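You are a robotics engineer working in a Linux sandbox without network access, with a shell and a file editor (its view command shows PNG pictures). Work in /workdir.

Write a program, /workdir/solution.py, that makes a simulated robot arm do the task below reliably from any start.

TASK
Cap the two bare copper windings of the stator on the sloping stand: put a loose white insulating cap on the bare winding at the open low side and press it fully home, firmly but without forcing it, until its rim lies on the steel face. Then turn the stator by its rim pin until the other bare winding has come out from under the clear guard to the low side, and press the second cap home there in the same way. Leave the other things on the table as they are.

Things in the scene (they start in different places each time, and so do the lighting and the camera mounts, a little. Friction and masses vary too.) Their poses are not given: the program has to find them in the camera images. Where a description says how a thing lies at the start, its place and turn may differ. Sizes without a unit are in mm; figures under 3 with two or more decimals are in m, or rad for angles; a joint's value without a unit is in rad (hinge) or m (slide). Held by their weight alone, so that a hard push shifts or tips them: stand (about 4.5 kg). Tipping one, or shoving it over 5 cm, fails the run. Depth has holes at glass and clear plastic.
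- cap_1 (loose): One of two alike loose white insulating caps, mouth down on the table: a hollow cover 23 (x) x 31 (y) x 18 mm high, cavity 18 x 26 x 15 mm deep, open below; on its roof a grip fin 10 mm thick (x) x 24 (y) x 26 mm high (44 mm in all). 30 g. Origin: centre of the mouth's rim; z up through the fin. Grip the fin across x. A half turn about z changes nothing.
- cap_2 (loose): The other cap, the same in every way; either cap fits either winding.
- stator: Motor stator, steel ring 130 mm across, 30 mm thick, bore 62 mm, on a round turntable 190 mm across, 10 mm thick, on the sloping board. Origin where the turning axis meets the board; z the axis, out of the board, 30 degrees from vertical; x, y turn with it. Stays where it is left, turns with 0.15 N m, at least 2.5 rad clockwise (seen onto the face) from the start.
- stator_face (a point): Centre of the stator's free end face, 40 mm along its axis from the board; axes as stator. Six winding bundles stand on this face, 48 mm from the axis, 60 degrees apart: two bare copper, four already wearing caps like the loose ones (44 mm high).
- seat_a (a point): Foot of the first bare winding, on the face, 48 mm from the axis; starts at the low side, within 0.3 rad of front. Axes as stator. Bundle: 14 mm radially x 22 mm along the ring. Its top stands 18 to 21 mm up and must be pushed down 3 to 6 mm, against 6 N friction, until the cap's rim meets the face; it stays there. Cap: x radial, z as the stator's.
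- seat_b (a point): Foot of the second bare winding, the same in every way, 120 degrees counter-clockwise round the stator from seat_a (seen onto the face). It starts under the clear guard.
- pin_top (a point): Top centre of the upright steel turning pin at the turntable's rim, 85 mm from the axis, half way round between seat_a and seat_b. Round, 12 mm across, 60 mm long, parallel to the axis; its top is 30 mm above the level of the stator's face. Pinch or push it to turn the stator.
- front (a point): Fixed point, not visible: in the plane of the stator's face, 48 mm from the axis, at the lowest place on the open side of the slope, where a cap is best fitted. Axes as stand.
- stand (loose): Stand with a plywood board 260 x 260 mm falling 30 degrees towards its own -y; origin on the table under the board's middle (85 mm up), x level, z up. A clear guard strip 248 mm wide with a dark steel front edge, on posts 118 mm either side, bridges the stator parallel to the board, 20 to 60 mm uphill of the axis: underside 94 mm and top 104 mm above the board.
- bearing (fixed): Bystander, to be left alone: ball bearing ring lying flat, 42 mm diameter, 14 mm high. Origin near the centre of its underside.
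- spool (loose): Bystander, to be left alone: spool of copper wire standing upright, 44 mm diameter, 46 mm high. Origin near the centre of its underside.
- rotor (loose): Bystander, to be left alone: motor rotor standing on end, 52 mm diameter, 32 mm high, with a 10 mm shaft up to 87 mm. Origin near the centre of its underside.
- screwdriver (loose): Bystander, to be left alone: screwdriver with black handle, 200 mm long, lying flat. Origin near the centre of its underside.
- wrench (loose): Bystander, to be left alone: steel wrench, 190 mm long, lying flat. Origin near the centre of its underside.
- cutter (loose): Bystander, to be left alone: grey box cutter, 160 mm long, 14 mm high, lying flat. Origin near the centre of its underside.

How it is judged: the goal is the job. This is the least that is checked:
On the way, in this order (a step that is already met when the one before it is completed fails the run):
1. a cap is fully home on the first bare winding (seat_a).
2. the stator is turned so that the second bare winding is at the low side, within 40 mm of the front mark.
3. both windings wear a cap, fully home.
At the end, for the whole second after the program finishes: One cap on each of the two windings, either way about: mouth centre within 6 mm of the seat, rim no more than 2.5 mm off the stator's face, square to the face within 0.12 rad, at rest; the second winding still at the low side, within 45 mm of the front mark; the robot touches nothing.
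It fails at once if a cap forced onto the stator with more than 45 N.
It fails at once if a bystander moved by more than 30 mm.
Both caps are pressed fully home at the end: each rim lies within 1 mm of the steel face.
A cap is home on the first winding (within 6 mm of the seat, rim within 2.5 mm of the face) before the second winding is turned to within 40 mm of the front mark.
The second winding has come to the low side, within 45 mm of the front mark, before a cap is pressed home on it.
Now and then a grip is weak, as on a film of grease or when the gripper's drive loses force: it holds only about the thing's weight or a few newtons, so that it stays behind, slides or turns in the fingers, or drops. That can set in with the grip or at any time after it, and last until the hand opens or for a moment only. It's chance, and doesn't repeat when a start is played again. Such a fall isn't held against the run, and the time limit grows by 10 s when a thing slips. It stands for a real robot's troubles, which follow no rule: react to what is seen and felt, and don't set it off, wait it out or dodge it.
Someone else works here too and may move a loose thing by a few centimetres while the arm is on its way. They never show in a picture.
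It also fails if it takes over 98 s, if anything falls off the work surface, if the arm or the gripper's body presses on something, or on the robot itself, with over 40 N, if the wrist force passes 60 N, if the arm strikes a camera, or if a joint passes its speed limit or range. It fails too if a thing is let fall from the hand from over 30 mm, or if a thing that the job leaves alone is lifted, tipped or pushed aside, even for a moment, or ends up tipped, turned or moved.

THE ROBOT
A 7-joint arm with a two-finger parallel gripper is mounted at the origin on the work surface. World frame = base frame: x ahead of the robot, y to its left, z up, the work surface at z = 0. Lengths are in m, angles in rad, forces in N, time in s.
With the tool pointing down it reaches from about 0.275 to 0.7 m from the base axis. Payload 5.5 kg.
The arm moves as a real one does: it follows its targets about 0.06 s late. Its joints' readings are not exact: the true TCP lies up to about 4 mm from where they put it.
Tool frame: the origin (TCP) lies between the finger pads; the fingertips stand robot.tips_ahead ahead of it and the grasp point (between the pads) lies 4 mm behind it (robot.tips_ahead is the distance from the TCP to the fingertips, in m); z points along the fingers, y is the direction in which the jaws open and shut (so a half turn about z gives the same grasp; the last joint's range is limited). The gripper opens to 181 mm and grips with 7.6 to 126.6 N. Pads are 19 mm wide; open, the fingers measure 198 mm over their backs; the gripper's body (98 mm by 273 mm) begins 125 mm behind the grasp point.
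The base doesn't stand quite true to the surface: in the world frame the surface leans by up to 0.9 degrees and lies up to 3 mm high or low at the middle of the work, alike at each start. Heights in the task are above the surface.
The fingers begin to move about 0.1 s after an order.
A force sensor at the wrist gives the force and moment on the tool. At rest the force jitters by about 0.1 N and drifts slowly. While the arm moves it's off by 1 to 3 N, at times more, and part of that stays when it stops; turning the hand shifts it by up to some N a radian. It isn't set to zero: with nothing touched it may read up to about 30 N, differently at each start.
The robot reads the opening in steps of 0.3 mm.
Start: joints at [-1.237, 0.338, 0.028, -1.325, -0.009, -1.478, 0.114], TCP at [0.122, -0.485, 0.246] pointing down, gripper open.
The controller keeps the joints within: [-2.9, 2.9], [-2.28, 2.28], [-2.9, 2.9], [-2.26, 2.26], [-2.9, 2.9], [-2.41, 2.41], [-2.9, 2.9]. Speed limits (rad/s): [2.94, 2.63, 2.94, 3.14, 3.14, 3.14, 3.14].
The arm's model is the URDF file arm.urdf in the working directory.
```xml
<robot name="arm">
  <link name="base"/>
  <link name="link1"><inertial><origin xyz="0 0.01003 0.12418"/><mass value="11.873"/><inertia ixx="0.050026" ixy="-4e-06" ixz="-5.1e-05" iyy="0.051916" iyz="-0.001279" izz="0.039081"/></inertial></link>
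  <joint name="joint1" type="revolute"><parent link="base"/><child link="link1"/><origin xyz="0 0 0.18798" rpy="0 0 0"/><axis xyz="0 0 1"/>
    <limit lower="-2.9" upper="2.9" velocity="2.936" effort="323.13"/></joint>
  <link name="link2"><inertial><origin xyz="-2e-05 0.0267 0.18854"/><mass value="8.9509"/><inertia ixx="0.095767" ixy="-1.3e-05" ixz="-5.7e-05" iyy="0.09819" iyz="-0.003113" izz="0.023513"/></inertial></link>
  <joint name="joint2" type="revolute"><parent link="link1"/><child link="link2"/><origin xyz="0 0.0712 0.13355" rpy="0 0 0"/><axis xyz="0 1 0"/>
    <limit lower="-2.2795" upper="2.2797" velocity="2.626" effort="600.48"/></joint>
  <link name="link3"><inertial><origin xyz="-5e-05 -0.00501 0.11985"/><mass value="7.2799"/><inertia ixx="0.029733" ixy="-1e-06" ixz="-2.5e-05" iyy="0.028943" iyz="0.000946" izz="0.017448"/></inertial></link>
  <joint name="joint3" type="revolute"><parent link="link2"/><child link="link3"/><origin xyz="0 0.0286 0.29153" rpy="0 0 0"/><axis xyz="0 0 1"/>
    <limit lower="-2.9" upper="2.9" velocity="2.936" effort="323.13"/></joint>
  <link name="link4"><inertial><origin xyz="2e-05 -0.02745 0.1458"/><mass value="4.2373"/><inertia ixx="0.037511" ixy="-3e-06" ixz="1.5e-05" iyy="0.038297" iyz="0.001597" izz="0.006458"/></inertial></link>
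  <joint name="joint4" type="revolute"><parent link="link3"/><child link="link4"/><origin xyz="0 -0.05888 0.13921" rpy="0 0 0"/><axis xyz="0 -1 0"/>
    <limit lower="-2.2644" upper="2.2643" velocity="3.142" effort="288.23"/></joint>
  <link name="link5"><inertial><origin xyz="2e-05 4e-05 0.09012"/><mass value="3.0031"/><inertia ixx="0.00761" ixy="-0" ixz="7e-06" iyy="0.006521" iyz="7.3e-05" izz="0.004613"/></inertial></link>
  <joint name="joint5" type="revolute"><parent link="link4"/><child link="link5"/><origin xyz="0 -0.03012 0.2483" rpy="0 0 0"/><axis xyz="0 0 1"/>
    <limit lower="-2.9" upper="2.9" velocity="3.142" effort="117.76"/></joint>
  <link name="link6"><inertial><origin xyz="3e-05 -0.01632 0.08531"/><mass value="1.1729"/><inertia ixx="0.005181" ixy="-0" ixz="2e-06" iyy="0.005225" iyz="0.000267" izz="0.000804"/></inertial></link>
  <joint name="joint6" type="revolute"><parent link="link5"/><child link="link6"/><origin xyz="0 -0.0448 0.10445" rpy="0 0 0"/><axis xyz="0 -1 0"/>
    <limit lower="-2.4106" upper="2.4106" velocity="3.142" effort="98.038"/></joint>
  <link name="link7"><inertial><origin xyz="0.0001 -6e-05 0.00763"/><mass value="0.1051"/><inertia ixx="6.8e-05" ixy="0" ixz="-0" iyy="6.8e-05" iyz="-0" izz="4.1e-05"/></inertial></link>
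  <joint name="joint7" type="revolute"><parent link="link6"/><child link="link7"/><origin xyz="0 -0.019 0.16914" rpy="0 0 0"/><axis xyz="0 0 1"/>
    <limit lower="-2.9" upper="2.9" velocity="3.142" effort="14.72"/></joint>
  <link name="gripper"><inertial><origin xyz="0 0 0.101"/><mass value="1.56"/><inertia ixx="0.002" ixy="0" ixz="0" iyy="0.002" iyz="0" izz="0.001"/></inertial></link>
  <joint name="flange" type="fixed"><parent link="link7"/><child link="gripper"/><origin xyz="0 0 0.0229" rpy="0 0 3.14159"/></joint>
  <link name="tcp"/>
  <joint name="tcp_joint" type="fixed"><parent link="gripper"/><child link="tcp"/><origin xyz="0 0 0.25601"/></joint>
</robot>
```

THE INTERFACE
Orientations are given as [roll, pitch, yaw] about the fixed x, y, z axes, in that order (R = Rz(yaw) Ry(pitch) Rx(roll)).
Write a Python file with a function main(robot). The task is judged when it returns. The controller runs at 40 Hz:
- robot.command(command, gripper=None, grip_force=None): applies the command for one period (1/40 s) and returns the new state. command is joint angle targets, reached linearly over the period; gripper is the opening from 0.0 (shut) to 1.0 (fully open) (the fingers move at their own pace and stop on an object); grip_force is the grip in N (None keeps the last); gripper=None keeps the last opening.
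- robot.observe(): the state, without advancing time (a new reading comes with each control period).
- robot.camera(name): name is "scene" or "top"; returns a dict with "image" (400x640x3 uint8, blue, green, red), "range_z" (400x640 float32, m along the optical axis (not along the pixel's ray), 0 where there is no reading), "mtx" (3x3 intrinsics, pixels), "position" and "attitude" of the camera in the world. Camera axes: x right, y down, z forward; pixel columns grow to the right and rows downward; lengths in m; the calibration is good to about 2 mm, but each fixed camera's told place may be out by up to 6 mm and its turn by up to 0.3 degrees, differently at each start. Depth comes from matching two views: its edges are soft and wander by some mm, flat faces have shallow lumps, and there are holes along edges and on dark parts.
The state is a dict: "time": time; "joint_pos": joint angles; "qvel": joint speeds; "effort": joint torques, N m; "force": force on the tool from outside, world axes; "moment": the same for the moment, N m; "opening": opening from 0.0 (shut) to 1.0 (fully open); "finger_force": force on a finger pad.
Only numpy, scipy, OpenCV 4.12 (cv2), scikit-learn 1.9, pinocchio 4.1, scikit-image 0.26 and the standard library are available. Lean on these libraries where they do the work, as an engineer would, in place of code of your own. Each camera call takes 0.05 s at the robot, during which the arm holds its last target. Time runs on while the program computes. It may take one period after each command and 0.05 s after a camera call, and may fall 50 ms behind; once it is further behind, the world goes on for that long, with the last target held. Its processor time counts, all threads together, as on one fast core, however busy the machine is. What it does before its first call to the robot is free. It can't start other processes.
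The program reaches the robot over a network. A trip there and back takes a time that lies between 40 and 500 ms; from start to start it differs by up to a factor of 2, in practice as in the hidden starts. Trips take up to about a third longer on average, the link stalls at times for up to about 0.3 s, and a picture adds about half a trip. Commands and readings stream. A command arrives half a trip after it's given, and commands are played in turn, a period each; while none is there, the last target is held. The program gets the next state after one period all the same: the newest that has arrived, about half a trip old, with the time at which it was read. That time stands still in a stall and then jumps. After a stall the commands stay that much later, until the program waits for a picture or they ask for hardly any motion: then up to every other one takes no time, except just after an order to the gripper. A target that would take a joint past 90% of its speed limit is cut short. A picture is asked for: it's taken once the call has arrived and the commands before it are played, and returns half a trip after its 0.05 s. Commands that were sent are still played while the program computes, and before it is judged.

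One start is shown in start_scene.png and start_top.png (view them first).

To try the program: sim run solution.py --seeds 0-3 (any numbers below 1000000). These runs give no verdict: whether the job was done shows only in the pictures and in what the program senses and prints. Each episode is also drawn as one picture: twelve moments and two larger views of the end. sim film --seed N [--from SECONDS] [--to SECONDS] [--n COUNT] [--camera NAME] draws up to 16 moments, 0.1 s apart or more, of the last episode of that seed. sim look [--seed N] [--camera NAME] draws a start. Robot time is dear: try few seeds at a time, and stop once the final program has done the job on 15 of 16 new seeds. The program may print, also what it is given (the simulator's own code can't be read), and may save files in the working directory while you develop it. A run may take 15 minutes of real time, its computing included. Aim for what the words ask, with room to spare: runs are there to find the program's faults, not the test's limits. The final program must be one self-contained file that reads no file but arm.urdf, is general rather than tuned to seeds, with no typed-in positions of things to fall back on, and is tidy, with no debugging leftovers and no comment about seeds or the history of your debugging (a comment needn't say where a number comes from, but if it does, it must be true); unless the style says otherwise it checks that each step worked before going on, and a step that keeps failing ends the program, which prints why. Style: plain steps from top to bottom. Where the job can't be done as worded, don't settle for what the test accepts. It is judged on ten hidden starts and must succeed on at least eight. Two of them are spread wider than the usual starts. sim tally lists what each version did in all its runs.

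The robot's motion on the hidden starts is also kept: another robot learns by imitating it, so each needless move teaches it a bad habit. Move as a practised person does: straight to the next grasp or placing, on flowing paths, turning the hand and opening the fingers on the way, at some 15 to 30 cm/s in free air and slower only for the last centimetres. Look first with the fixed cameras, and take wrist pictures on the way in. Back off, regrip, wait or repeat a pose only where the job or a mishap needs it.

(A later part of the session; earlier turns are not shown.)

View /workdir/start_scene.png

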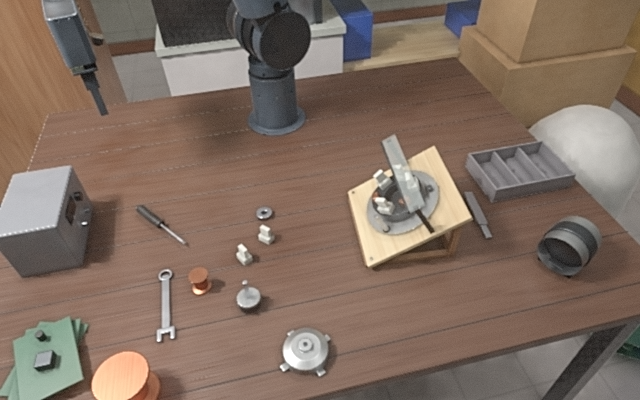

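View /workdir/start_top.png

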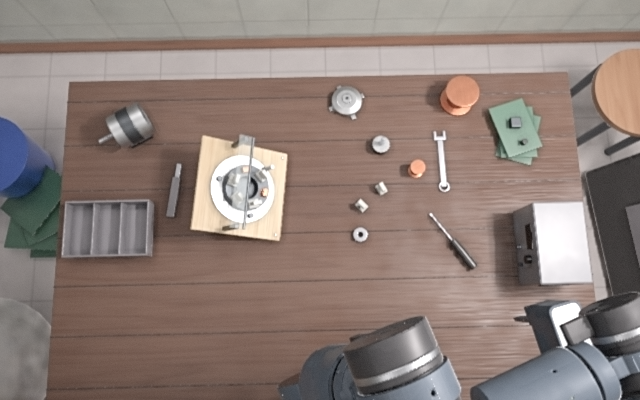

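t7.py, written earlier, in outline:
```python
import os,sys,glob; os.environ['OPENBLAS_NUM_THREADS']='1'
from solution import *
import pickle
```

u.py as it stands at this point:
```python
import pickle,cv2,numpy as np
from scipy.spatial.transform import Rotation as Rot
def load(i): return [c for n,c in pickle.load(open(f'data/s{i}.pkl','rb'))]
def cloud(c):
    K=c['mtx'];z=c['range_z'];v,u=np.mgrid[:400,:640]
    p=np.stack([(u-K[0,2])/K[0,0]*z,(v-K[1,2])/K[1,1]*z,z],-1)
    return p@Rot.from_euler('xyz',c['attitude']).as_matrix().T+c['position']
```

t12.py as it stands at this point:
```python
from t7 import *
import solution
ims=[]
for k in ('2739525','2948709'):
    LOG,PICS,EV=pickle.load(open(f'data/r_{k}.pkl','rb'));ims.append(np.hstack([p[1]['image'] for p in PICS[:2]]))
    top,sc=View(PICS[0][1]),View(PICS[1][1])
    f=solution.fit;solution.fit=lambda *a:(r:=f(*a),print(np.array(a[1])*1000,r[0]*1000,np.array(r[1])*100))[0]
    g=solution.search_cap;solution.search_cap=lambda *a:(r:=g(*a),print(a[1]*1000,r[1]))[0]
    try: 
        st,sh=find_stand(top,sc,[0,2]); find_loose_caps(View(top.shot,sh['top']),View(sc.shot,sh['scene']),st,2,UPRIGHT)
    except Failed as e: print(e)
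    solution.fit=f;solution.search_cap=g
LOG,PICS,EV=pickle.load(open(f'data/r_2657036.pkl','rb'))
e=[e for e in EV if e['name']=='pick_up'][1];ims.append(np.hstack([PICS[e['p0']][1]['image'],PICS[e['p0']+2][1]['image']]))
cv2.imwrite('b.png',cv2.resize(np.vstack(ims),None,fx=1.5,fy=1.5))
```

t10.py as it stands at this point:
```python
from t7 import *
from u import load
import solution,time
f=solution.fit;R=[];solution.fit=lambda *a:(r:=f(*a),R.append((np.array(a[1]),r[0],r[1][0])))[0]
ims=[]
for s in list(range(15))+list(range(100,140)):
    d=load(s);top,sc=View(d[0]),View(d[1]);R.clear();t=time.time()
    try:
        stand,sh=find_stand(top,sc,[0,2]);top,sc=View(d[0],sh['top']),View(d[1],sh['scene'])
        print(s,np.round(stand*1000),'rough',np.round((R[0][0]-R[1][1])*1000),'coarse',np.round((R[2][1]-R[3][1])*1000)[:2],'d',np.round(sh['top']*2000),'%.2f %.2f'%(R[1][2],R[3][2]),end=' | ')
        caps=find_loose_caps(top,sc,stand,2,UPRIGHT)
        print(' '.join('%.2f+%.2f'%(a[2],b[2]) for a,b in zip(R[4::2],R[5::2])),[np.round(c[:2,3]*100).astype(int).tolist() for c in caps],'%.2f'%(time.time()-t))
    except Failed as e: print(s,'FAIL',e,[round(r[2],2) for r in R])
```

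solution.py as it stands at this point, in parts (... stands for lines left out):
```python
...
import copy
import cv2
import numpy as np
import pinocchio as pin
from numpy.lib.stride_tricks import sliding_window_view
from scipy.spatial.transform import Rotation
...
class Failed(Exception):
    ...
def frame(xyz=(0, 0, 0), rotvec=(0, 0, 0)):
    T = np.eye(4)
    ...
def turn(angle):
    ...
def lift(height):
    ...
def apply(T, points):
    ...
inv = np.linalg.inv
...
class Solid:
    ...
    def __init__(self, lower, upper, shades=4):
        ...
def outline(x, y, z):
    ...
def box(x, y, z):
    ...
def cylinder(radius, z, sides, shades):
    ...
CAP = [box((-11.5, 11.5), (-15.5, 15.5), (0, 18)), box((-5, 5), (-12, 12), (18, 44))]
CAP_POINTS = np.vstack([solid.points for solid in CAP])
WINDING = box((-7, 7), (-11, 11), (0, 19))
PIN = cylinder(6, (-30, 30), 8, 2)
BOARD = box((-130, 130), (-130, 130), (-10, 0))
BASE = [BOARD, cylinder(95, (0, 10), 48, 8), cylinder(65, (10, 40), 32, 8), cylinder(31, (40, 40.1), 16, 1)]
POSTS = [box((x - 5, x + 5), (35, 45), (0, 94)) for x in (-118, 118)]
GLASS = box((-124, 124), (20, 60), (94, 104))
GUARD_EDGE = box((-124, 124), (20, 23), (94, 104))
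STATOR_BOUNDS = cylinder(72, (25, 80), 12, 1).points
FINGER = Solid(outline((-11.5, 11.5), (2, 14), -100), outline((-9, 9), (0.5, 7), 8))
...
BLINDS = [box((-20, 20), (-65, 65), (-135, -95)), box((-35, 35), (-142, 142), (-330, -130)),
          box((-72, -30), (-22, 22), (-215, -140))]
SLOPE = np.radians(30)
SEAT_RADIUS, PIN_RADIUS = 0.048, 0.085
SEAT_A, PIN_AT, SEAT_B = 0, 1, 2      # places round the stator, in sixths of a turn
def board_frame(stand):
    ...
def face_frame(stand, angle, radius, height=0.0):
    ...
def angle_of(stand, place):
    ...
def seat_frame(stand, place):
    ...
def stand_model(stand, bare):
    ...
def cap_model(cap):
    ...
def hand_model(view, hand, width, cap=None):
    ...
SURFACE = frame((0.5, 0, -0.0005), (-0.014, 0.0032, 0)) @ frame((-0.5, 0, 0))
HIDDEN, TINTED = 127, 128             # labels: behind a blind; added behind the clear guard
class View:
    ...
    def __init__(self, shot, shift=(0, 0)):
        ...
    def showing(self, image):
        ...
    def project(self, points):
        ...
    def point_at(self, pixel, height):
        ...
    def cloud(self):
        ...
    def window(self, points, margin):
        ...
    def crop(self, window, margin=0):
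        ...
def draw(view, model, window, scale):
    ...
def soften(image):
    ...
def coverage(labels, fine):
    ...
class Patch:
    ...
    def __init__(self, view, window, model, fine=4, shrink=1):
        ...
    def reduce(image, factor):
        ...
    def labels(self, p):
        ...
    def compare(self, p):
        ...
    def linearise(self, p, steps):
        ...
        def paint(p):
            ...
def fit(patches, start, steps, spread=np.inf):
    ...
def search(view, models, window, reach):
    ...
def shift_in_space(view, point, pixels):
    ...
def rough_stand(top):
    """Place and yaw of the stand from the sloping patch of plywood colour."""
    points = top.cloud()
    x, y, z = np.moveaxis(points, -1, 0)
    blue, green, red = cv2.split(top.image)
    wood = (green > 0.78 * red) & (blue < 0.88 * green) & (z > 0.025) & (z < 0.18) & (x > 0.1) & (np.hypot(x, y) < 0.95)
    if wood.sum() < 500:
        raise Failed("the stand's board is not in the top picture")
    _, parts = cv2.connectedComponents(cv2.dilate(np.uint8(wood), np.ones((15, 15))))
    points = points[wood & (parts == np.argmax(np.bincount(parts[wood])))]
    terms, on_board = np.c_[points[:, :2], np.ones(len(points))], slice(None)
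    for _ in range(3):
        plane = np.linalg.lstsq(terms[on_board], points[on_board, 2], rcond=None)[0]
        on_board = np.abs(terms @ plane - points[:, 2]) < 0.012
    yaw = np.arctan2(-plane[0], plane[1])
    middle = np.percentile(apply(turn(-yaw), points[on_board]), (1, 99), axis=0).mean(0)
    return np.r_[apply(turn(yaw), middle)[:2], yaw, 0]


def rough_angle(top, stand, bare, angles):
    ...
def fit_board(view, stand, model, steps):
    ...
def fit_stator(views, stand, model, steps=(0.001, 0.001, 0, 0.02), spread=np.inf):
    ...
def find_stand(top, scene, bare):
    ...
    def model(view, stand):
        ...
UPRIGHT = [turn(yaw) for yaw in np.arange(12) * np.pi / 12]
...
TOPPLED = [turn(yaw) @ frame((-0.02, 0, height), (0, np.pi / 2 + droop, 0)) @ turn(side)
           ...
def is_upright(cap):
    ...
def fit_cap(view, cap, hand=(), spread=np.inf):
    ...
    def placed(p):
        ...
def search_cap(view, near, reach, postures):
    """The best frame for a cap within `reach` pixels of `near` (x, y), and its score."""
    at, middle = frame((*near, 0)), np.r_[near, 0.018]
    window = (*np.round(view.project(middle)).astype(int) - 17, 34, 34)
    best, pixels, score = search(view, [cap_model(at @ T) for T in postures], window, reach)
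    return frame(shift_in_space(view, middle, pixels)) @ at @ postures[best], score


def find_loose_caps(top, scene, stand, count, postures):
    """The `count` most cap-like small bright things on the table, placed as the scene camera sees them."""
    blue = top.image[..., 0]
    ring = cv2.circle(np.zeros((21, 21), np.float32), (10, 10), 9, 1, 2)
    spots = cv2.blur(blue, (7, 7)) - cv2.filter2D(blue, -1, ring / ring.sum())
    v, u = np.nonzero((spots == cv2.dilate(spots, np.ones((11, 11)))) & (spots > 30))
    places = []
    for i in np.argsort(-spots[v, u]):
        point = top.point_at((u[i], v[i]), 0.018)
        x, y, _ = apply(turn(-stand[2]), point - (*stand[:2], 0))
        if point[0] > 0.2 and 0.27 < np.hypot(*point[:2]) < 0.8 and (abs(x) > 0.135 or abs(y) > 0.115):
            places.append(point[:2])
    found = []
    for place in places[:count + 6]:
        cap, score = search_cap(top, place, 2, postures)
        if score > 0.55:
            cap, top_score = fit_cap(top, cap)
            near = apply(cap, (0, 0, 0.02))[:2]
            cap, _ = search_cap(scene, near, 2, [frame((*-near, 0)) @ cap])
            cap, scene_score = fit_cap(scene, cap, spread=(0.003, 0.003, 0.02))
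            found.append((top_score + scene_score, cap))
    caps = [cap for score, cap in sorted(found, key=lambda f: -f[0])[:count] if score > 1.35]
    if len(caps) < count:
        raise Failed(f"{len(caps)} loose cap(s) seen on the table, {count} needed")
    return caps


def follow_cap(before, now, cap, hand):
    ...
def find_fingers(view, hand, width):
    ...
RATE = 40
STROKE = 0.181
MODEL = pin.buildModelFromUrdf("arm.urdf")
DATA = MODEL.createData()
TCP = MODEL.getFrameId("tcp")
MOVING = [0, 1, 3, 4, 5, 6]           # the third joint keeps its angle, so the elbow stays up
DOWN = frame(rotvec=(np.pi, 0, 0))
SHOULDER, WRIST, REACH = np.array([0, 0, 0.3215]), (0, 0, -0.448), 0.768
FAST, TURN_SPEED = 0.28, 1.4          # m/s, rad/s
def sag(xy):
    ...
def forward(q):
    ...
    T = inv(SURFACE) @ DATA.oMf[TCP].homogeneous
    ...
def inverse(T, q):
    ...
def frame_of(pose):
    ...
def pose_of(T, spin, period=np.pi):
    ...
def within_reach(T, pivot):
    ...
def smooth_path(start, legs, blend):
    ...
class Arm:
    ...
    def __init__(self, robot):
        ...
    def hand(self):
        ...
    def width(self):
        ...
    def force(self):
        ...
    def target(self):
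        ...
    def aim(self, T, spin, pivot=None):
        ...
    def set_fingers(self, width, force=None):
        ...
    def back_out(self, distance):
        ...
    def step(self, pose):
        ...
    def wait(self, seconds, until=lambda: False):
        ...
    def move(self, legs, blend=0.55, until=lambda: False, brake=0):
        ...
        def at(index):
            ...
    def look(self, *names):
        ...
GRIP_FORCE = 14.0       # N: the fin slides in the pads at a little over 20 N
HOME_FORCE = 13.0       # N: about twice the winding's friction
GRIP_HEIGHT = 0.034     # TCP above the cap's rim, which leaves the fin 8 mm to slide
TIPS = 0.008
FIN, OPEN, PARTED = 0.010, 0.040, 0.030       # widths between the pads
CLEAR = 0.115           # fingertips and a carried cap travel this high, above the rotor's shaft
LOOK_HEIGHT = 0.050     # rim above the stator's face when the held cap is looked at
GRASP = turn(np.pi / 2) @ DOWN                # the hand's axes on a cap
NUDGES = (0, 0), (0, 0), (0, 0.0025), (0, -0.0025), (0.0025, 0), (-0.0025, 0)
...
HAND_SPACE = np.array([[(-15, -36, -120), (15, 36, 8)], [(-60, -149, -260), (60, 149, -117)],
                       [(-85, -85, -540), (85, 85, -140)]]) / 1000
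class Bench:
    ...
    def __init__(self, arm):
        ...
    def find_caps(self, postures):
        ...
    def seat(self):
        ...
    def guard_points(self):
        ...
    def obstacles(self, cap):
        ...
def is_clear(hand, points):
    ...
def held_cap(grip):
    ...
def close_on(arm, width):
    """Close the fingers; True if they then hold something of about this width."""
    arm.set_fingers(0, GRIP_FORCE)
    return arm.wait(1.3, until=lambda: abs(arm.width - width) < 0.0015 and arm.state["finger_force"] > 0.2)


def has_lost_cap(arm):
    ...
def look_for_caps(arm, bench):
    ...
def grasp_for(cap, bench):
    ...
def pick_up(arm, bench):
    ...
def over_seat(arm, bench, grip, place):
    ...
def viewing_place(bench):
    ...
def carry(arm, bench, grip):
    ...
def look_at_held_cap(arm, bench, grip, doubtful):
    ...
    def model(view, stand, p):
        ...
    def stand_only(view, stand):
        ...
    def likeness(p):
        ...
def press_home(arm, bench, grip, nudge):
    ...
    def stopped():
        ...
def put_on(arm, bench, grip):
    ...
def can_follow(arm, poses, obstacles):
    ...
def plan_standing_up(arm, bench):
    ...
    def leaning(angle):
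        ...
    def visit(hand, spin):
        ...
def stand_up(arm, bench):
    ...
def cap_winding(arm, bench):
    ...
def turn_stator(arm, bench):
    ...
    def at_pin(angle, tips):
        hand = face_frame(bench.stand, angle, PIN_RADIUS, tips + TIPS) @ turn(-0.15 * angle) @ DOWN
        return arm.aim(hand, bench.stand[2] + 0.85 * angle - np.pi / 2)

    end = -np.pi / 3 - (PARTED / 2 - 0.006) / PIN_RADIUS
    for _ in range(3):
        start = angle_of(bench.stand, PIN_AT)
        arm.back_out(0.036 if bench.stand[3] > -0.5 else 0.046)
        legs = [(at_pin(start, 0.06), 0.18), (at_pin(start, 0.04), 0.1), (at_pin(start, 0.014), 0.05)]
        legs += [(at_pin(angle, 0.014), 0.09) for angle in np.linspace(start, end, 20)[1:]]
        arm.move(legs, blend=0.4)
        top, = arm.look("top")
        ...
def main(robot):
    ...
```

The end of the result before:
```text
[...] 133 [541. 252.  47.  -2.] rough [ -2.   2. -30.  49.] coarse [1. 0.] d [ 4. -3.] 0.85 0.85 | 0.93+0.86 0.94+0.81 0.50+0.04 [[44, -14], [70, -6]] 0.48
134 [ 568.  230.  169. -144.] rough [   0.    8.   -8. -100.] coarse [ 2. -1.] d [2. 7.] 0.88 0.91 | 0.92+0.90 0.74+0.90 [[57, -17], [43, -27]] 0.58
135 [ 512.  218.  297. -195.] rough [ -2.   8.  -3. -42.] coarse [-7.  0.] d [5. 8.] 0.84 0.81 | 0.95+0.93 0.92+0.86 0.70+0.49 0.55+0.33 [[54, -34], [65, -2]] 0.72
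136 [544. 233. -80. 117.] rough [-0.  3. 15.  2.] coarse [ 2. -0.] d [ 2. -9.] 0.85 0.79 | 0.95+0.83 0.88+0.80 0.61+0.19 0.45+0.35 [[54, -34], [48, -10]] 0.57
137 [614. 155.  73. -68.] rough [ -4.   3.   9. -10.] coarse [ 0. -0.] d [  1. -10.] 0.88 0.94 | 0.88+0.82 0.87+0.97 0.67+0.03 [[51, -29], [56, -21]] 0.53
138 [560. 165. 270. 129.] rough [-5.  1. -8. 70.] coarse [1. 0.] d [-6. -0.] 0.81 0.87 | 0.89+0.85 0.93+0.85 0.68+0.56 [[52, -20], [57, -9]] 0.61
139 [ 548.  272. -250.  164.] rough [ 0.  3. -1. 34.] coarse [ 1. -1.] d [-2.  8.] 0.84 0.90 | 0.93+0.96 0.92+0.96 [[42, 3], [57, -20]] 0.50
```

```bash
cd /workdir; cat > t12.py <<'E'
from t7 import *
from u import load
ims=[]
for s in (12,102,14):
    d=load(s);top,sc=View(d[0]),View(d[1]);st=rough_stand(top);st[3]=rough_angle(top,st,[0,2],np.arange(-.6,.61,.04));print(st)
    row=[]
    for v in (top,sc):
        u=v.project(np.r_[st[:2],.11]).astype(int);w=(u[0]-45,u[1]-45,90,90);row+=[overlay(v,[],w),overlay(v,stand_model(st,[0,2]),w)]
    ims.append(np.hstack(row))
cv2.imwrite('a.png',np.vstack(ims))
E
python t12.py
```

View /workdir/a.png

```text
[ 0.6  0.3 -0.2  0.6]
[ 0.5  0.3 -0.1  0.6]
[0.5 0.3 0.2 0. ]
```

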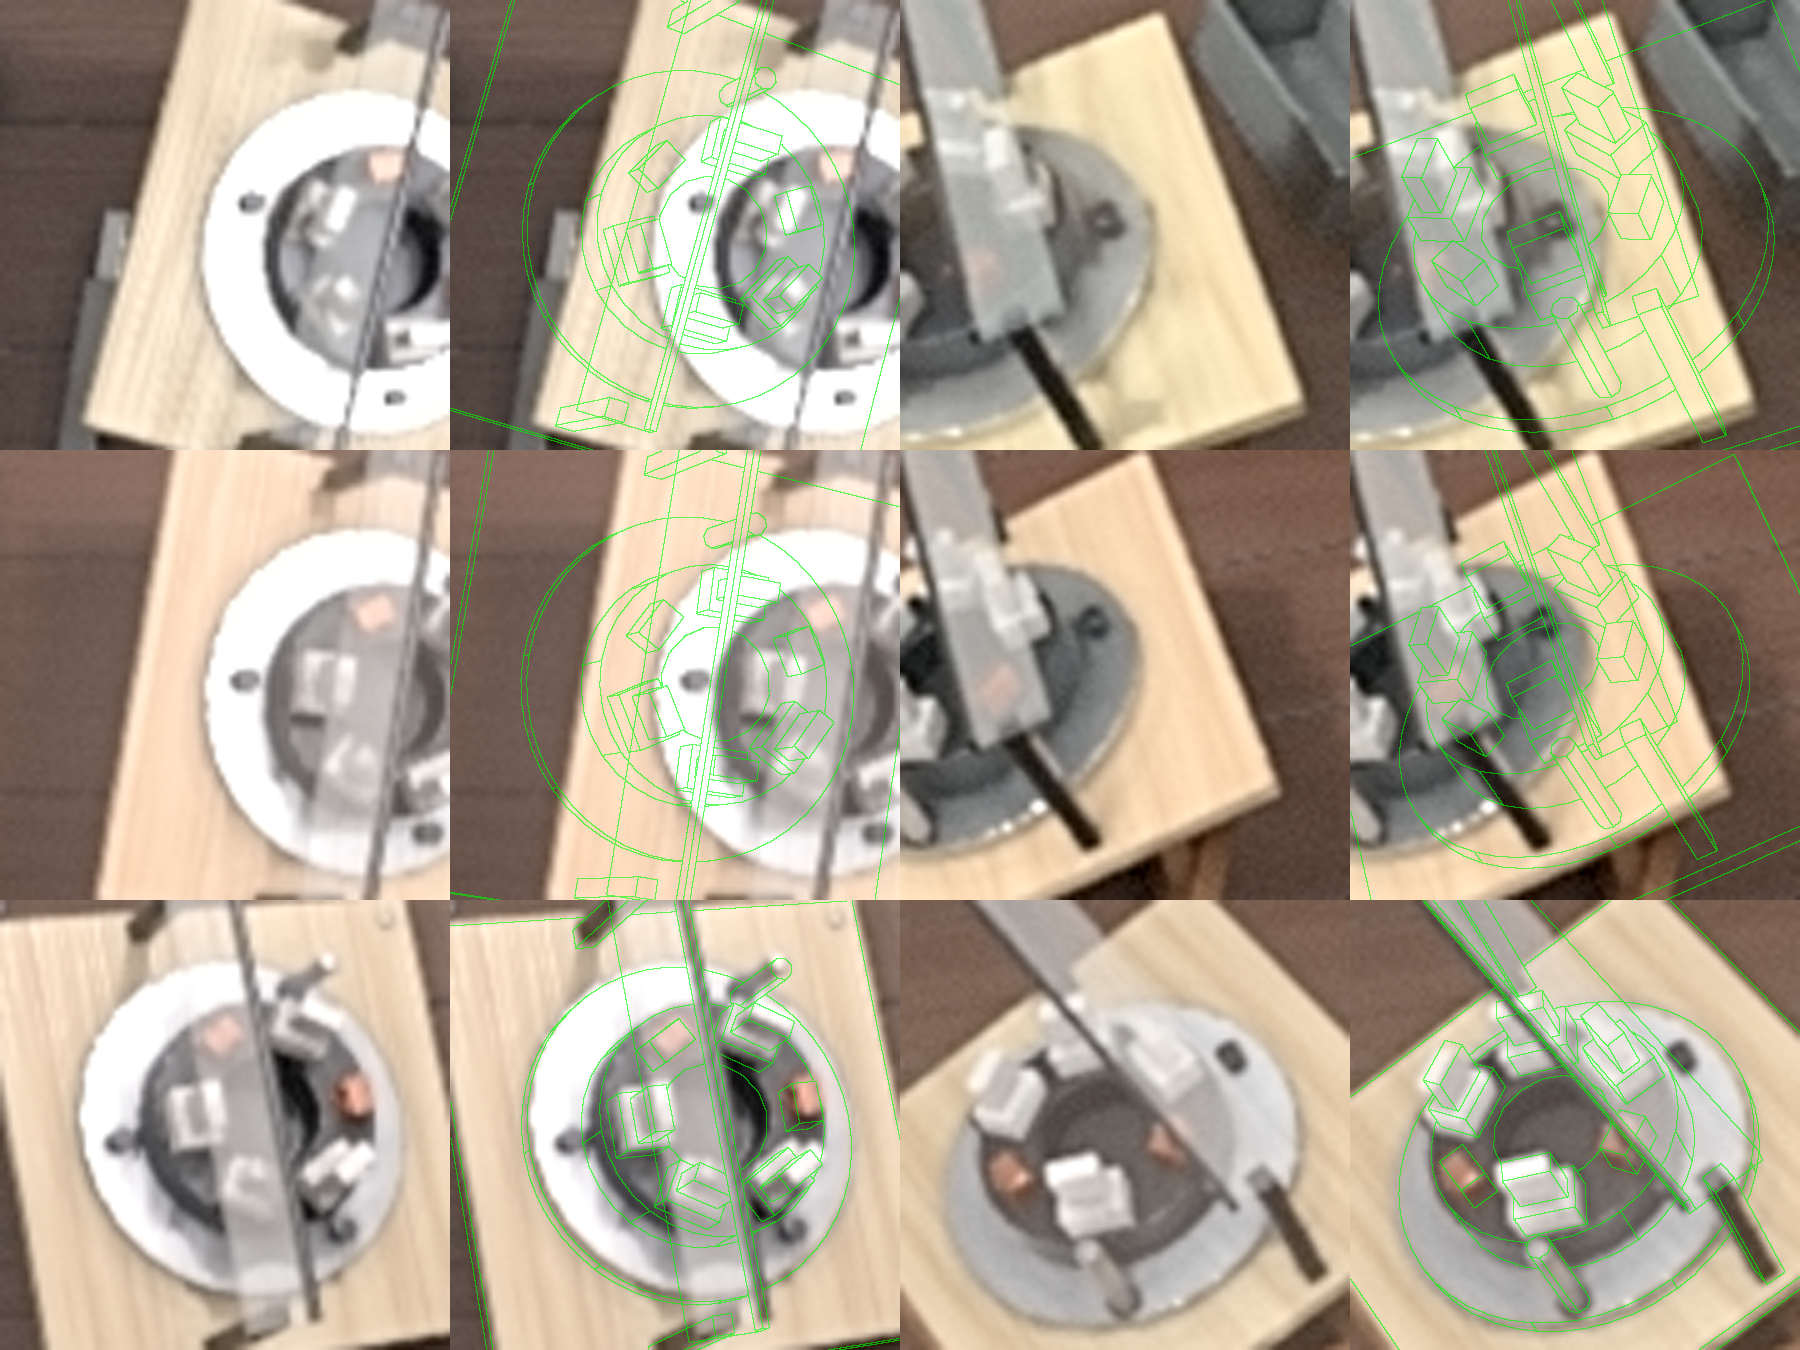

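```bash
cd /workdir; python - <<'E'
s=open('solution.py').read()
a=s.index("    wood = (green"); b=s.index("    yaw = np.arctan2(-plane")
s=s[:a]+'''    wood = (green > 0.77 * red) & (blue < 0.93 * green) & (green > 1.15 * np.median(green[np.abs(z) < 0.02]))
    wood &= (z > 0.02) & (z < 0.18) & (x > 0.1) & (np.hypot(x, y) < 0.95)
    if wood.sum() < 500:
        raise Failed("the stand's board is not in the top picture")
    _, parts = cv2.connectedComponents(np.uint8(wood))
    points, on_board = points[wood], parts[wood] == np.argmax(np.bincount(parts[wood]))
    near = np.linalg.norm(points - np.median(points[on_board], axis=0), axis=1) < 0.32
    terms = np.c_[points[:, :2], np.ones(len(points))]
    for _ in range(5):
        plane = np.linalg.lstsq(terms[on_board], points[on_board, 2], rcond=None)[0]
        on_board = near & (np.abs(terms @ plane - points[:, 2]) < 0.012)
'''+s[b:]
s=s.replace('''            found.append((top_score + scene_score, cap))
''','''            found.append((top_score + scene_score, cap)); DBG.append((score,top_score,scene_score,height_of(scene,cap)*1000))
''')
s=s.replace('''def find_loose_caps''','''DBG=[]
def height_of(view, cap):
    """How far the depth picture puts this place above the table round it."""
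    u, v = np.round(view.project(apply(cap, (0, 0, 0.022)))).astype(int)
    z = np.where(view.shot["range_z"] > 0, view.cloud()[..., 2], np.nan)
    return np.nanmedian(z[v - 3:v + 4, u - 3:u + 4]) - np.nanmedian(z[v - 25:v + 26, u - 25:u + 26])


def find_loose_caps''')
open('solution.py','w').write(s)
t=open('t10.py').read()
t=t.replace("R.clear();","R.clear();solution.DBG.clear();").replace("' '.join('%.2f+%.2f'%(a[2],b[2]) for a,b in zip(R[4::2],R[5::2])),[np.round(c[:2,3]*100).astype(int).tolist() for c in caps]","' | '.join('%.2f %.2f %.2f %.0f'%d for d in solution.DBG)").replace(",'coarse',np.round((R[2][1]-R[3][1])*1000)[:2],'d',np.round(sh['top']*2000)","").replace("np.round(stand*1000),","")
open('t10.py','w').write(t)
E
python t10.py 2>&1
```

```text
0 rough [ -2.   2. -16.  61.] 0.86 0.86 | 0.91 0.95 0.87 22 | 0.94 0.97 0.90 28 | 0.69 0.59 0.47 10 | 0.57 0.46 0.28 12 0.65
1 rough [-2.  4. -8. 29.] 0.84 0.89 | 0.93 0.95 0.85 29 | 0.91 0.93 0.86 26 0.54
2 rough [-3.  1. 17.  8.] 0.88 0.88 | 0.90 0.93 0.90 27 | 0.92 0.95 0.90 26 | 0.70 0.67 0.37 9 | 0.64 0.60 0.54 10 0.58
3 rough [ -5.  17. -54. 101.] 0.82 0.90 | 0.88 0.91 0.94 28 | 0.85 0.90 0.92 28 0.62
4 rough [  1.   9.   7. -81.] 0.86 0.76 | 0.84 0.84 0.65 23 | 0.89 0.91 0.66 31 | 0.66 0.71 0.52 10 0.60
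5 rough [-2.  2.  4. 39.] 0.86 0.88 | 0.89 0.91 0.84 25 | 0.85 0.86 0.86 25 | 0.56 0.48 0.08 3 0.51
6 rough [  1.   2. -15.  48.] 0.85 0.77 | 0.90 0.91 0.50 23 | 0.92 0.96 0.90 28 | 0.67 0.73 0.20 6 0.58
7 rough [-2.  0. -7. 75.] 0.83 0.89 | 0.90 0.91 0.96 24 | 0.82 0.81 0.95 30 | 0.56 0.52 0.11 4 0.53
8 rough [-2. -2. 19. 25.] 0.91 0.77 | 0.90 0.93 0.89 20 | 0.90 0.94 0.86 27 | 0.66 0.86 0.57 9 0.68
9 rough [ -3.   0.   4. 153.] 0.89 0.86 | 0.90 0.94 0.89 28 | 0.94 0.96 0.87 27 | 0.64 0.61 0.60 11 0.71
10 rough [   1.    2.   48. -114.] 0.87 0.89 | 0.92 0.93 0.86 24 | 0.92 0.94 0.75 24 | 0.66 0.77 0.49 12 | 0.58 0.59 0.33 11 | 0.57 0.45 0.43 12 0.59
11 rough [  2.   5. -27. -30.] 0.90 0.87 | 0.85 0.82 0.66 28 | 0.90 0.91 0.75 28 | 0.58 0.56 0.61 7 | 0.65 0.60 0.54 7 0.60
12 rough [-1.  1. 10.  6.] 0.80 0.93 | 0.87 0.87 0.87 27 | 0.85 0.87 0.91 24 0.54
13 rough [ -2.   1. -12. 112.] 0.83 0.89 | 0.89 0.90 0.88 26 | 0.95 0.96 0.84 27 0.58
14 rough [ -1.   1.  -4. -55.] 0.76 0.93 | 0.81 0.79 0.94 25 | 0.72 0.68 0.96 26 0.44
100 rough [  3.   5. -10. -29.] 0.77 0.90 | 0.88 0.93 0.75 27 | 0.90 0.94 0.87 27 | 0.63 0.56 0.37 6 | 0.56 0.49 0.38 14 0.71
101 rough [-3. -0.  8. 43.] 0.91 0.83 | 0.93 0.94 0.93 25 | 0.89 0.91 0.85 25 0.52
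102 rough [  2.   5.  -2. -85.] 0.85 0.93 | 0.86 0.87 0.76 25 | 0.85 0.82 0.89 28 | 0.69 0.70 0.17 6 0.66
103 rough [  0.   5.  19. -82.] 0.86 0.89 | 0.88 0.91 0.75 24 | 0.94 0.96 0.87 25 | 0.66 0.75 0.12 22 0.72
104 rough [ -3.   1.  28. -15.] 0.84 0.90 | 0.86 0.88 0.81 31 | 0.91 0.92 0.91 28 0.67
105 rough [  0.   3. -11.  -9.] 0.79 0.89 | 0.89 0.90 0.92 28 | 0.79 0.80 0.94 26 0.78
106 rough [ -3.   4.  -5. 107.] 0.87 0.90 | 0.90 0.94 0.87 26 | 0.90 0.95 0.91 24 | 0.68 0.72 0.37 3 | 0.69 0.71 0.43 10 0.73
107 rough [ -2.   2. -21. 102.] 0.89 0.83 | 0.92 0.92 0.75 25 | 0.91 0.91 0.92 27 | 0.71 0.68 0.22 6 | 0.69 0.76 0.31 5 0.87
108 rough [ 1.  6.  9. 22.] 0.85 0.90 | 0.90 0.90 0.96 25 | 0.87 0.86 0.96 27 | 0.68 0.57 0.81 13 0.56
109 rough [ -1.   4. -30.  41.] 0.86 0.92 | 0.92 0.94 0.85 26 | 0.89 0.93 0.62 27 | 0.59 0.56 0.04 2 0.75
110 rough [ -5.  -2. -35.  98.] 0.91 0.93 | 0.84 0.83 0.86 24 | 0.82 0.82 0.88 26 0.62
111 rough [-3.  3.  1.  2.] 0.91 0.79 | 0.85 0.86 0.74 25 | 0.82 0.81 0.68 26 0.56
112 rough [ 3. 12. 22. 30.] 0.83 0.90 | 0.87 0.85 0.95 28 | 0.88 0.88 0.94 22 | 0.63 0.62 0.55 12 0.80
113 rough [ -2.   0. -26. 114.] 0.84 0.77 | 0.89 0.90 0.59 28 | 0.87 0.90 0.69 27 | 0.61 0.60 0.60 9 0.64
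114 rough [ -3.   5. -38.  80.] 0.76 0.87 | 0.91 0.92 0.87 28 | 0.88 0.89 0.94 26 | 0.60 0.51 0.09 121 0.65
115 rough [ -3.   4. -19.  66.] 0.87 0.91 | 0.84 0.81 0.90 30 | 0.84 0.83 0.95 24 | 0.68 0.70 0.24 10 0.51
116 rough [ -3.   1. -18.  95.] 0.87 0.88 | 0.92 0.93 0.85 23 | 0.93 0.95 0.83 27 | 0.71 0.65 0.47 11 0.64
117 rough [ -3.  -0. -19.  78.] 0.73 0.93 | 0.84 0.85 0.96 27 | 0.74 0.69 0.92 23 0.44
118 rough [-3.  1. 29. 43.] 0.80 0.90 | 0.95 0.96 0.91 30 | 0.94 0.95 0.91 25 0.47
119 rough [-4. -1. -5.  4.] 0.86 0.87 | 0.88 0.90 0.64 23 | 0.96 0.96 0.88 31 0.55
120 rough [ -0.   1. -44.  87.] 0.89 0.83 | 0.90 0.93 0.87 26 | 0.87 0.92 0.91 32 | 0.69 0.81 0.53 5 | 0.55 0.50 0.21 7 0.60
121 rough [-1.  4. 10.  8.] 0.78 0.90 | 0.87 0.91 0.95 26 | 0.89 0.90 0.94 24 | 0.67 0.70 0.17 8 | 0.65 0.61 0.57 11 0.51
122 rough [ -1.   2.  19. -21.] 0.73 0.88 | 0.94 0.95 0.95 31 | 0.87 0.87 0.92 26 | 0.70 0.66 0.17 3 0.52
123 rough [ -2.   3.   6. -23.] 0.82 0.91 | 0.91 0.94 0.95 25 | 0.85 0.85 0.90 27 | 0.59 0.55 0.33 11 | 0.69 0.61 0.77 10 | 0.55 0.41 0.41 10 0.56
124 rough [-2. -2. -1. 57.] 0.89 0.85 | 0.90 0.91 0.89 25 | 0.87 0.90 0.90 24 0.59
125 rough [-2.  2. 19. 16.] 0.86 0.90 | 0.91 0.94 0.88 24 | 0.90 0.94 0.88 28 | 0.67 0.63 0.47 4 0.52
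126 rough [ -0.   6.  22. -43.] 0.81 0.93 | 0.79 0.77 0.97 25 | 0.78 0.83 0.96 23 0.47
127 rough [-2. -2. -4. 58.] 0.90 0.93 | 0.88 0.90 0.97 30 | 0.88 0.90 0.96 25 0.45
128 rough [ -3.  -0.   5. 108.] 0.89 0.82 | 0.88 0.91 0.67 22 | 0.91 0.96 0.84 21 | 0.68 0.64 0.46 12 0.58
129 rough [-0.  1.  1. -3.] 0.91 0.69 | 0.84 0.89 0.74 24 | 0.89 0.90 0.84 21 0.44
130 rough [-1.  0. 12.  9.] 0.86 0.89 | 0.89 0.90 0.79 25 | 0.91 0.93 0.85 25 | 0.66 0.67 0.40 3 | 0.67 0.64 0.49 9 0.52
131 rough [  0.   3.  25. -12.] 0.89 0.85 | 0.87 0.87 0.56 29 | 0.86 0.84 0.72 23 | 0.68 0.63 0.53 9 0.48
132 rough [ -0.   2. -11.   6.] 0.83 0.87 | 0.90 0.93 0.84 28 | 0.89 0.90 0.89 26 | 0.69 0.72 0.58 9 0.53
133 rough [ -0.   1. -30.  47.] 0.85 0.84 | 0.90 0.93 0.86 19 | 0.92 0.94 0.81 31 | 0.56 0.50 0.04 1 0.49
134 rough [  -0.    6.  -12. -100.] 0.88 0.91 | 0.91 0.92 0.90 25 | 0.75 0.74 0.90 29 0.55
135 rough [-1.  5. -7. 44.] 0.84 0.81 | 0.93 0.95 0.93 24 | 0.88 0.92 0.86 28 | 0.69 0.70 0.49 5 | 0.58 0.55 0.33 11 0.67
136 rough [-2.  1. 15.  2.] 0.85 0.79 | 0.91 0.95 0.83 25 | 0.87 0.88 0.80 24 | 0.65 0.61 0.18 7 | 0.57 0.45 0.35 12 0.63
137 rough [ -5.   9.   5. -51.] 0.88 0.94 | 0.86 0.88 0.82 26 | 0.85 0.87 0.97 29 | 0.70 0.67 0.03 -4 0.62
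138 rough [-4.  0. -8. 68.] 0.81 0.87 | 0.86 0.89 0.86 26 | 0.91 0.93 0.85 23 | 0.69 0.68 0.55 11 0.57
139 rough [ -0.   1.   2. -48.] 0.84 0.90 | 0.91 0.93 0.96 24 | 0.91 0.92 0.96 25 0.44
```

```bash
cd /workdir; python - <<'E'
s=open('solution.py').read()
a=s.index("DBG=[]"); b=s.index("def find_loose_caps")
s=s[:a]+'''def height_of(view, cap):
    """How far the depth picture puts the cap above the table round it."""
    u, v = np.round(view.project(apply(cap, (0, 0, 0.022)))).astype(int)
    v, u = np.mgrid[v - 25:v + 26, u - 25:u + 26]
    depth = view.shot["range_z"][v.clip(0, 399), u.clip(0, 639)]
    z = np.ma.masked_where(depth == 0, depth * (np.dstack([u, v, np.ones_like(u)]) @ view.to_rays[2]))
    return np.ma.filled(np.ma.median(z[22:29, 22:29]) - np.ma.median(z), 0.0)


'''+s[b:]
a=s.index("            found.append((top_score"); b=s.index("    if len(caps) < count")
s=s[:a]+'''            found.append((score + top_score + scene_score + min(height_of(scene, cap) / 0.02, 1), cap))
    caps = []
    for score, cap in sorted(found, key=lambda f: -f[0]):
        if score > 2.85 and all(np.linalg.norm(cap[:3, 3] - other[:3, 3]) > 0.02 for other in caps):
            caps.append(cap)
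'''+s[b:]
s=s.replace('''{count} needed")
    return caps''','''{count} needed")
    return caps[:count]''')
s=s.replace('''    """Close the fingers; True if they then hold something of about this width."""
    arm.set_fingers(0, GRIP_FORCE)
    return arm.wait(1.3, until=lambda: abs(arm.width - width) < 0.0015 and arm.state["finger_force"] > 0.2)''','''    """Close the fingers; True if they then hold something of this width, perhaps a little askew."""
    arm.set_fingers(0, GRIP_FORCE)
    return arm.wait(1.3, until=lambda: -0.0015 < arm.width - width < 0.006 and arm.state["finger_force"] > 0.5)''')
s=s.replace("arm.back_out(0.036 if bench.stand[3] > -0.5 else 0.046)","arm.back_out(0.042)")
s=s.replace('''        arm.move(legs, blend=0.4)
        top,''','''        free = arm.force
        arm.move(legs, blend=0.4, until=lambda: arm.width > FIN + 0.01 and np.linalg.norm(arm.force - free) > 99)
        top,''') if 0 else s
open('solution.py','w').write(s)
E
cat > drop.py <<'E'

_carry=carry;_n=[0]
def carry(arm,bench,grip):
    _n[0]+=1
    if _n[0]==1:
        st=arm.step;k=[0];when=24+int(bench.stand[0]*1e5)%14
        def step(p):
            k[0]+=1
            if k[0]==when: arm.set_fingers(.02)
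            if k[0]==when+6: arm.set_fingers(0)
            st(p)
        arm.step=step
    return _carry(arm,bench,grip)
_fc=Bench.find_caps
def _f(s,p):
    _fc(s,p); print('caps',[(c[:3,3].round(3).tolist(),c[:3,2].round(2).tolist(),c[2,0].round(2)) for c in s.caps])
Bench.find_caps=_f
E
cat solution.py hook.py > dev.py; sim run dev.py --seeds 8,12,14 | grep -v drawn;  cat solution.py hook.py drop.py > dev2.py; sim run dev2.py --seeds 0,5,6
```

```text
seed 8: ran (29.65 s, 0.61 s of it while the program computed)
  peaks (forces smoothed over 0.04 s; joint_speed as a share of its limit): {'wrist_N': 28.68, 'joint_speed': 0.53}; upsets: ['cap_1 was moved 16 mm at 2.8 s']
  printed:
    loose [  1.9  -0.7   0.3  -0.2  32.1 -76.1] [0.9  0.95] [0.76 0.88]
    held [ 1.8 -0.9  0.4 -1.  34.  -0.1] [0.89 0.95]
    press -0.2 19.3 [ 0.0018 -0.0002]
    turned -0.0017197794582508585 [np.float64(0.8229819003857056)]
    loose [  1.7  -0.2   0.2  -1.3  33.6 -63.5] [0.92 0.93] [0.8  0.88]
    held [ 1.9 -0.3  0.5 -1.5 34.   0.4] [0.92 0.93]
    press 0.7 13.2 [0.001  0.0006]
    Both windings are capped.
    key 2657036
seed 12: ran (32.32 s, 1.07 s of it while the program computed)
  peaks (forces smoothed over 0.04 s; joint_speed as a share of its limit): {'wrist_N': 29.41, 'joint_speed': 0.49}
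  printed:
    loose [ 0.4 -2.5 -0.9 -0.1 35.6  5.5] [0.92 0.78] [0.89 0.83]
    held [ 2.8 -3.3  0.1 -1.9 34.   0.2] [0.92 0.79]
    press -0.3 14.9 [0.0034 0.0046]
    turned -0.02943448542291005 [np.float64(0.4046796023694623)]
    loose [  0.2   0.4  -0.2   0.6  33.4 -33.5] [0.92 0.75] [0.87 0.82]
    held [ 0.3  0.3  0.   0.8 34.  -0. ] [0.92 0.74]
    press 17.1 5.1 [-0.0009  0.0018]
    The cap caught on the winding; trying again.
    loose [  -0.4    0.     0.5   -0.4   34.8 -102. ] [0.91 0.77] [0.87 0.83]
    held [-0.4  0.2 -0.  -1.4 34.  -0. ] [0.91 0.76]
    press -1.2 13.2 [-0.0005 -0.0059]
    Both windings are capped.
    key 2739525
seed 14: ran (30.72 s, 0.53 s of it while the program computed)
  peaks (forces smoothed over 0.04 s; joint_speed as a share of its limit): {'wrist_N': 28.15, 'joint_speed': 0.51}
  printed:
    loose [ -0.4  -1.5   0.3   1.   33.8 -69.1] [0.9 0.9] [0.9  0.71]
    held [-0.5 -1.5  0.3  0.2 34.   0.3] [0.9 0.9]
    press -7.4 13.1 [ 0.0017 -0.0009]
    turned -0.00606426027793372 [np.float64(0.814561687651261)]
    loose [  0.6  -0.3   0.6   0.   34.3 -61.6] [0.89 0.88] [0.9  0.76]
    held [ 0.3 -0.1  0.2 -0.9 34.  -0.1] [0.89 0.87]
    press -0.0 15.6 [0.0003 0.0003]
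    Both windings are capped.
    key 2948709
3 run
seed 0: stopped at 18.72 s: the force at the wrist passed 60 N (18.72 s, 0.81 s of it while the program computed)
  peaks (forces smoothed over 0.04 s; joint_speed as a share of its limit): {'wrist_N': 71.38, 'joint_speed': 0.46}
  printed:
    caps [([0.56, -0.275, 0.0], [0.0, 0.0, 1.0], np.float64(0.0)), ([0.436, -0.183, 0.0], [0.0, 0.0, 1.0], np.float64(0.0))]
    The cap slipped out of the fingers.
    caps [([0.538, -0.173, 0.018], [-0.55, 0.82, -0.13], np.float64(-0.0)), ([0.436, -0.183, 0.0], [0.0, 0.0, 1.0], np.float64(0.0))]
    A cap has toppled; standing it up.
    key 2663209
seed 5: ran (10.88 s, 0.63 s of it while the program computed)
  peaks (forces smoothed over 0.04 s; joint_speed as a share of its limit): {'wrist_N': 2.22, 'joint_speed': 0.22}
  printed:
    caps [([0.446, -0.169, 0.0], [0.0, 0.0, 1.0], np.float64(0.0)), ([0.455, -0.031, 0.0], [0.0, 0.0, 1.0], np.float64(0.0))]
    The cap slipped out of the fingers.
    caps [([0.42, -0.207, 0.016], [0.01, -0.97, -0.24], np.float64(-0.97)), ([0.455, -0.031, 0.0], [0.0, 0.0, 1.0], np.float64(0.0))]
    A cap has toppled; standing it up.
    Stopped: a cap has toppled where the hand cannot stand it up
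    key 2695628
seed 6: ran (63.91 s, 1.82 s of it while the program computed)
  peaks (forces smoothed over 0.04 s; joint_speed as a share of its limit): {'wrist_N': 29.67, 'joint_speed': 0.6}
  printed:
    caps [([0.452, -0.216, 0.0], [0.0, 0.0, 1.0], np.float64(0.0)), ([0.691, -0.134, 0.0], [0.0, 0.0, 1.0], np.float64(0.0))]
    The cap slipped out of the fingers.
    caps [([0.392, -0.223, 0.016], [-0.74, -0.62, -0.24], np.float64(-0.97)), ([0.691, -0.134, 0.0], [0.0, 0.0, 1.0], np.float64(0.0))]
    A cap has toppled; standing it up.
    caps [([0.378, -0.239, 0.016], [0.38, 0.89, -0.24], np.float64(-0.97)), ([0.691, -0.134, 0.0], [0.0, 0.0, 1.0], np.float64(0.0))]
    A cap has toppled; standing it up.
    caps [([0.386, -0.227, 0.0], [0.0, 0.0, 1.0], np.float64(0.0)), ([0.691, -0.134, -0.0], [0.0, 0.0, 1.0], np.float64(0.0))]
    loose [  0.2  -0.1   0.6  -1.4  34.3 -51.6] [0.86 0.94] [0.72 0.86]
    held [-0.   0.1  0.2 -1.8 34.   0.1] [0.86 0.94]
    press 0.3 13.9 [-0.0003 -0.0036]
    turned -0.004003298938547228 [np.float64(0.8354238768658561)]
    loose [  2.9  -1.2   0.6  -4.2  34.4 -30.8] [0.89 0.96] [0.7  0.86]
    held [ 3.  -1.1  0.3 -4.9 34.   0.3] [0.9  0.96]
    press -0.0 13.5 [ 0.0011 -0.0027]
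    Both windings are capped.
    key 2612660
seed 0 drawn, picture: /workdir/pics/film_84_0.png
seed 5 drawn, picture: /workdir/pics/film_84_5.png
seed 6 drawn, picture: /workdir/pics/film_84_6.png
3 run
```

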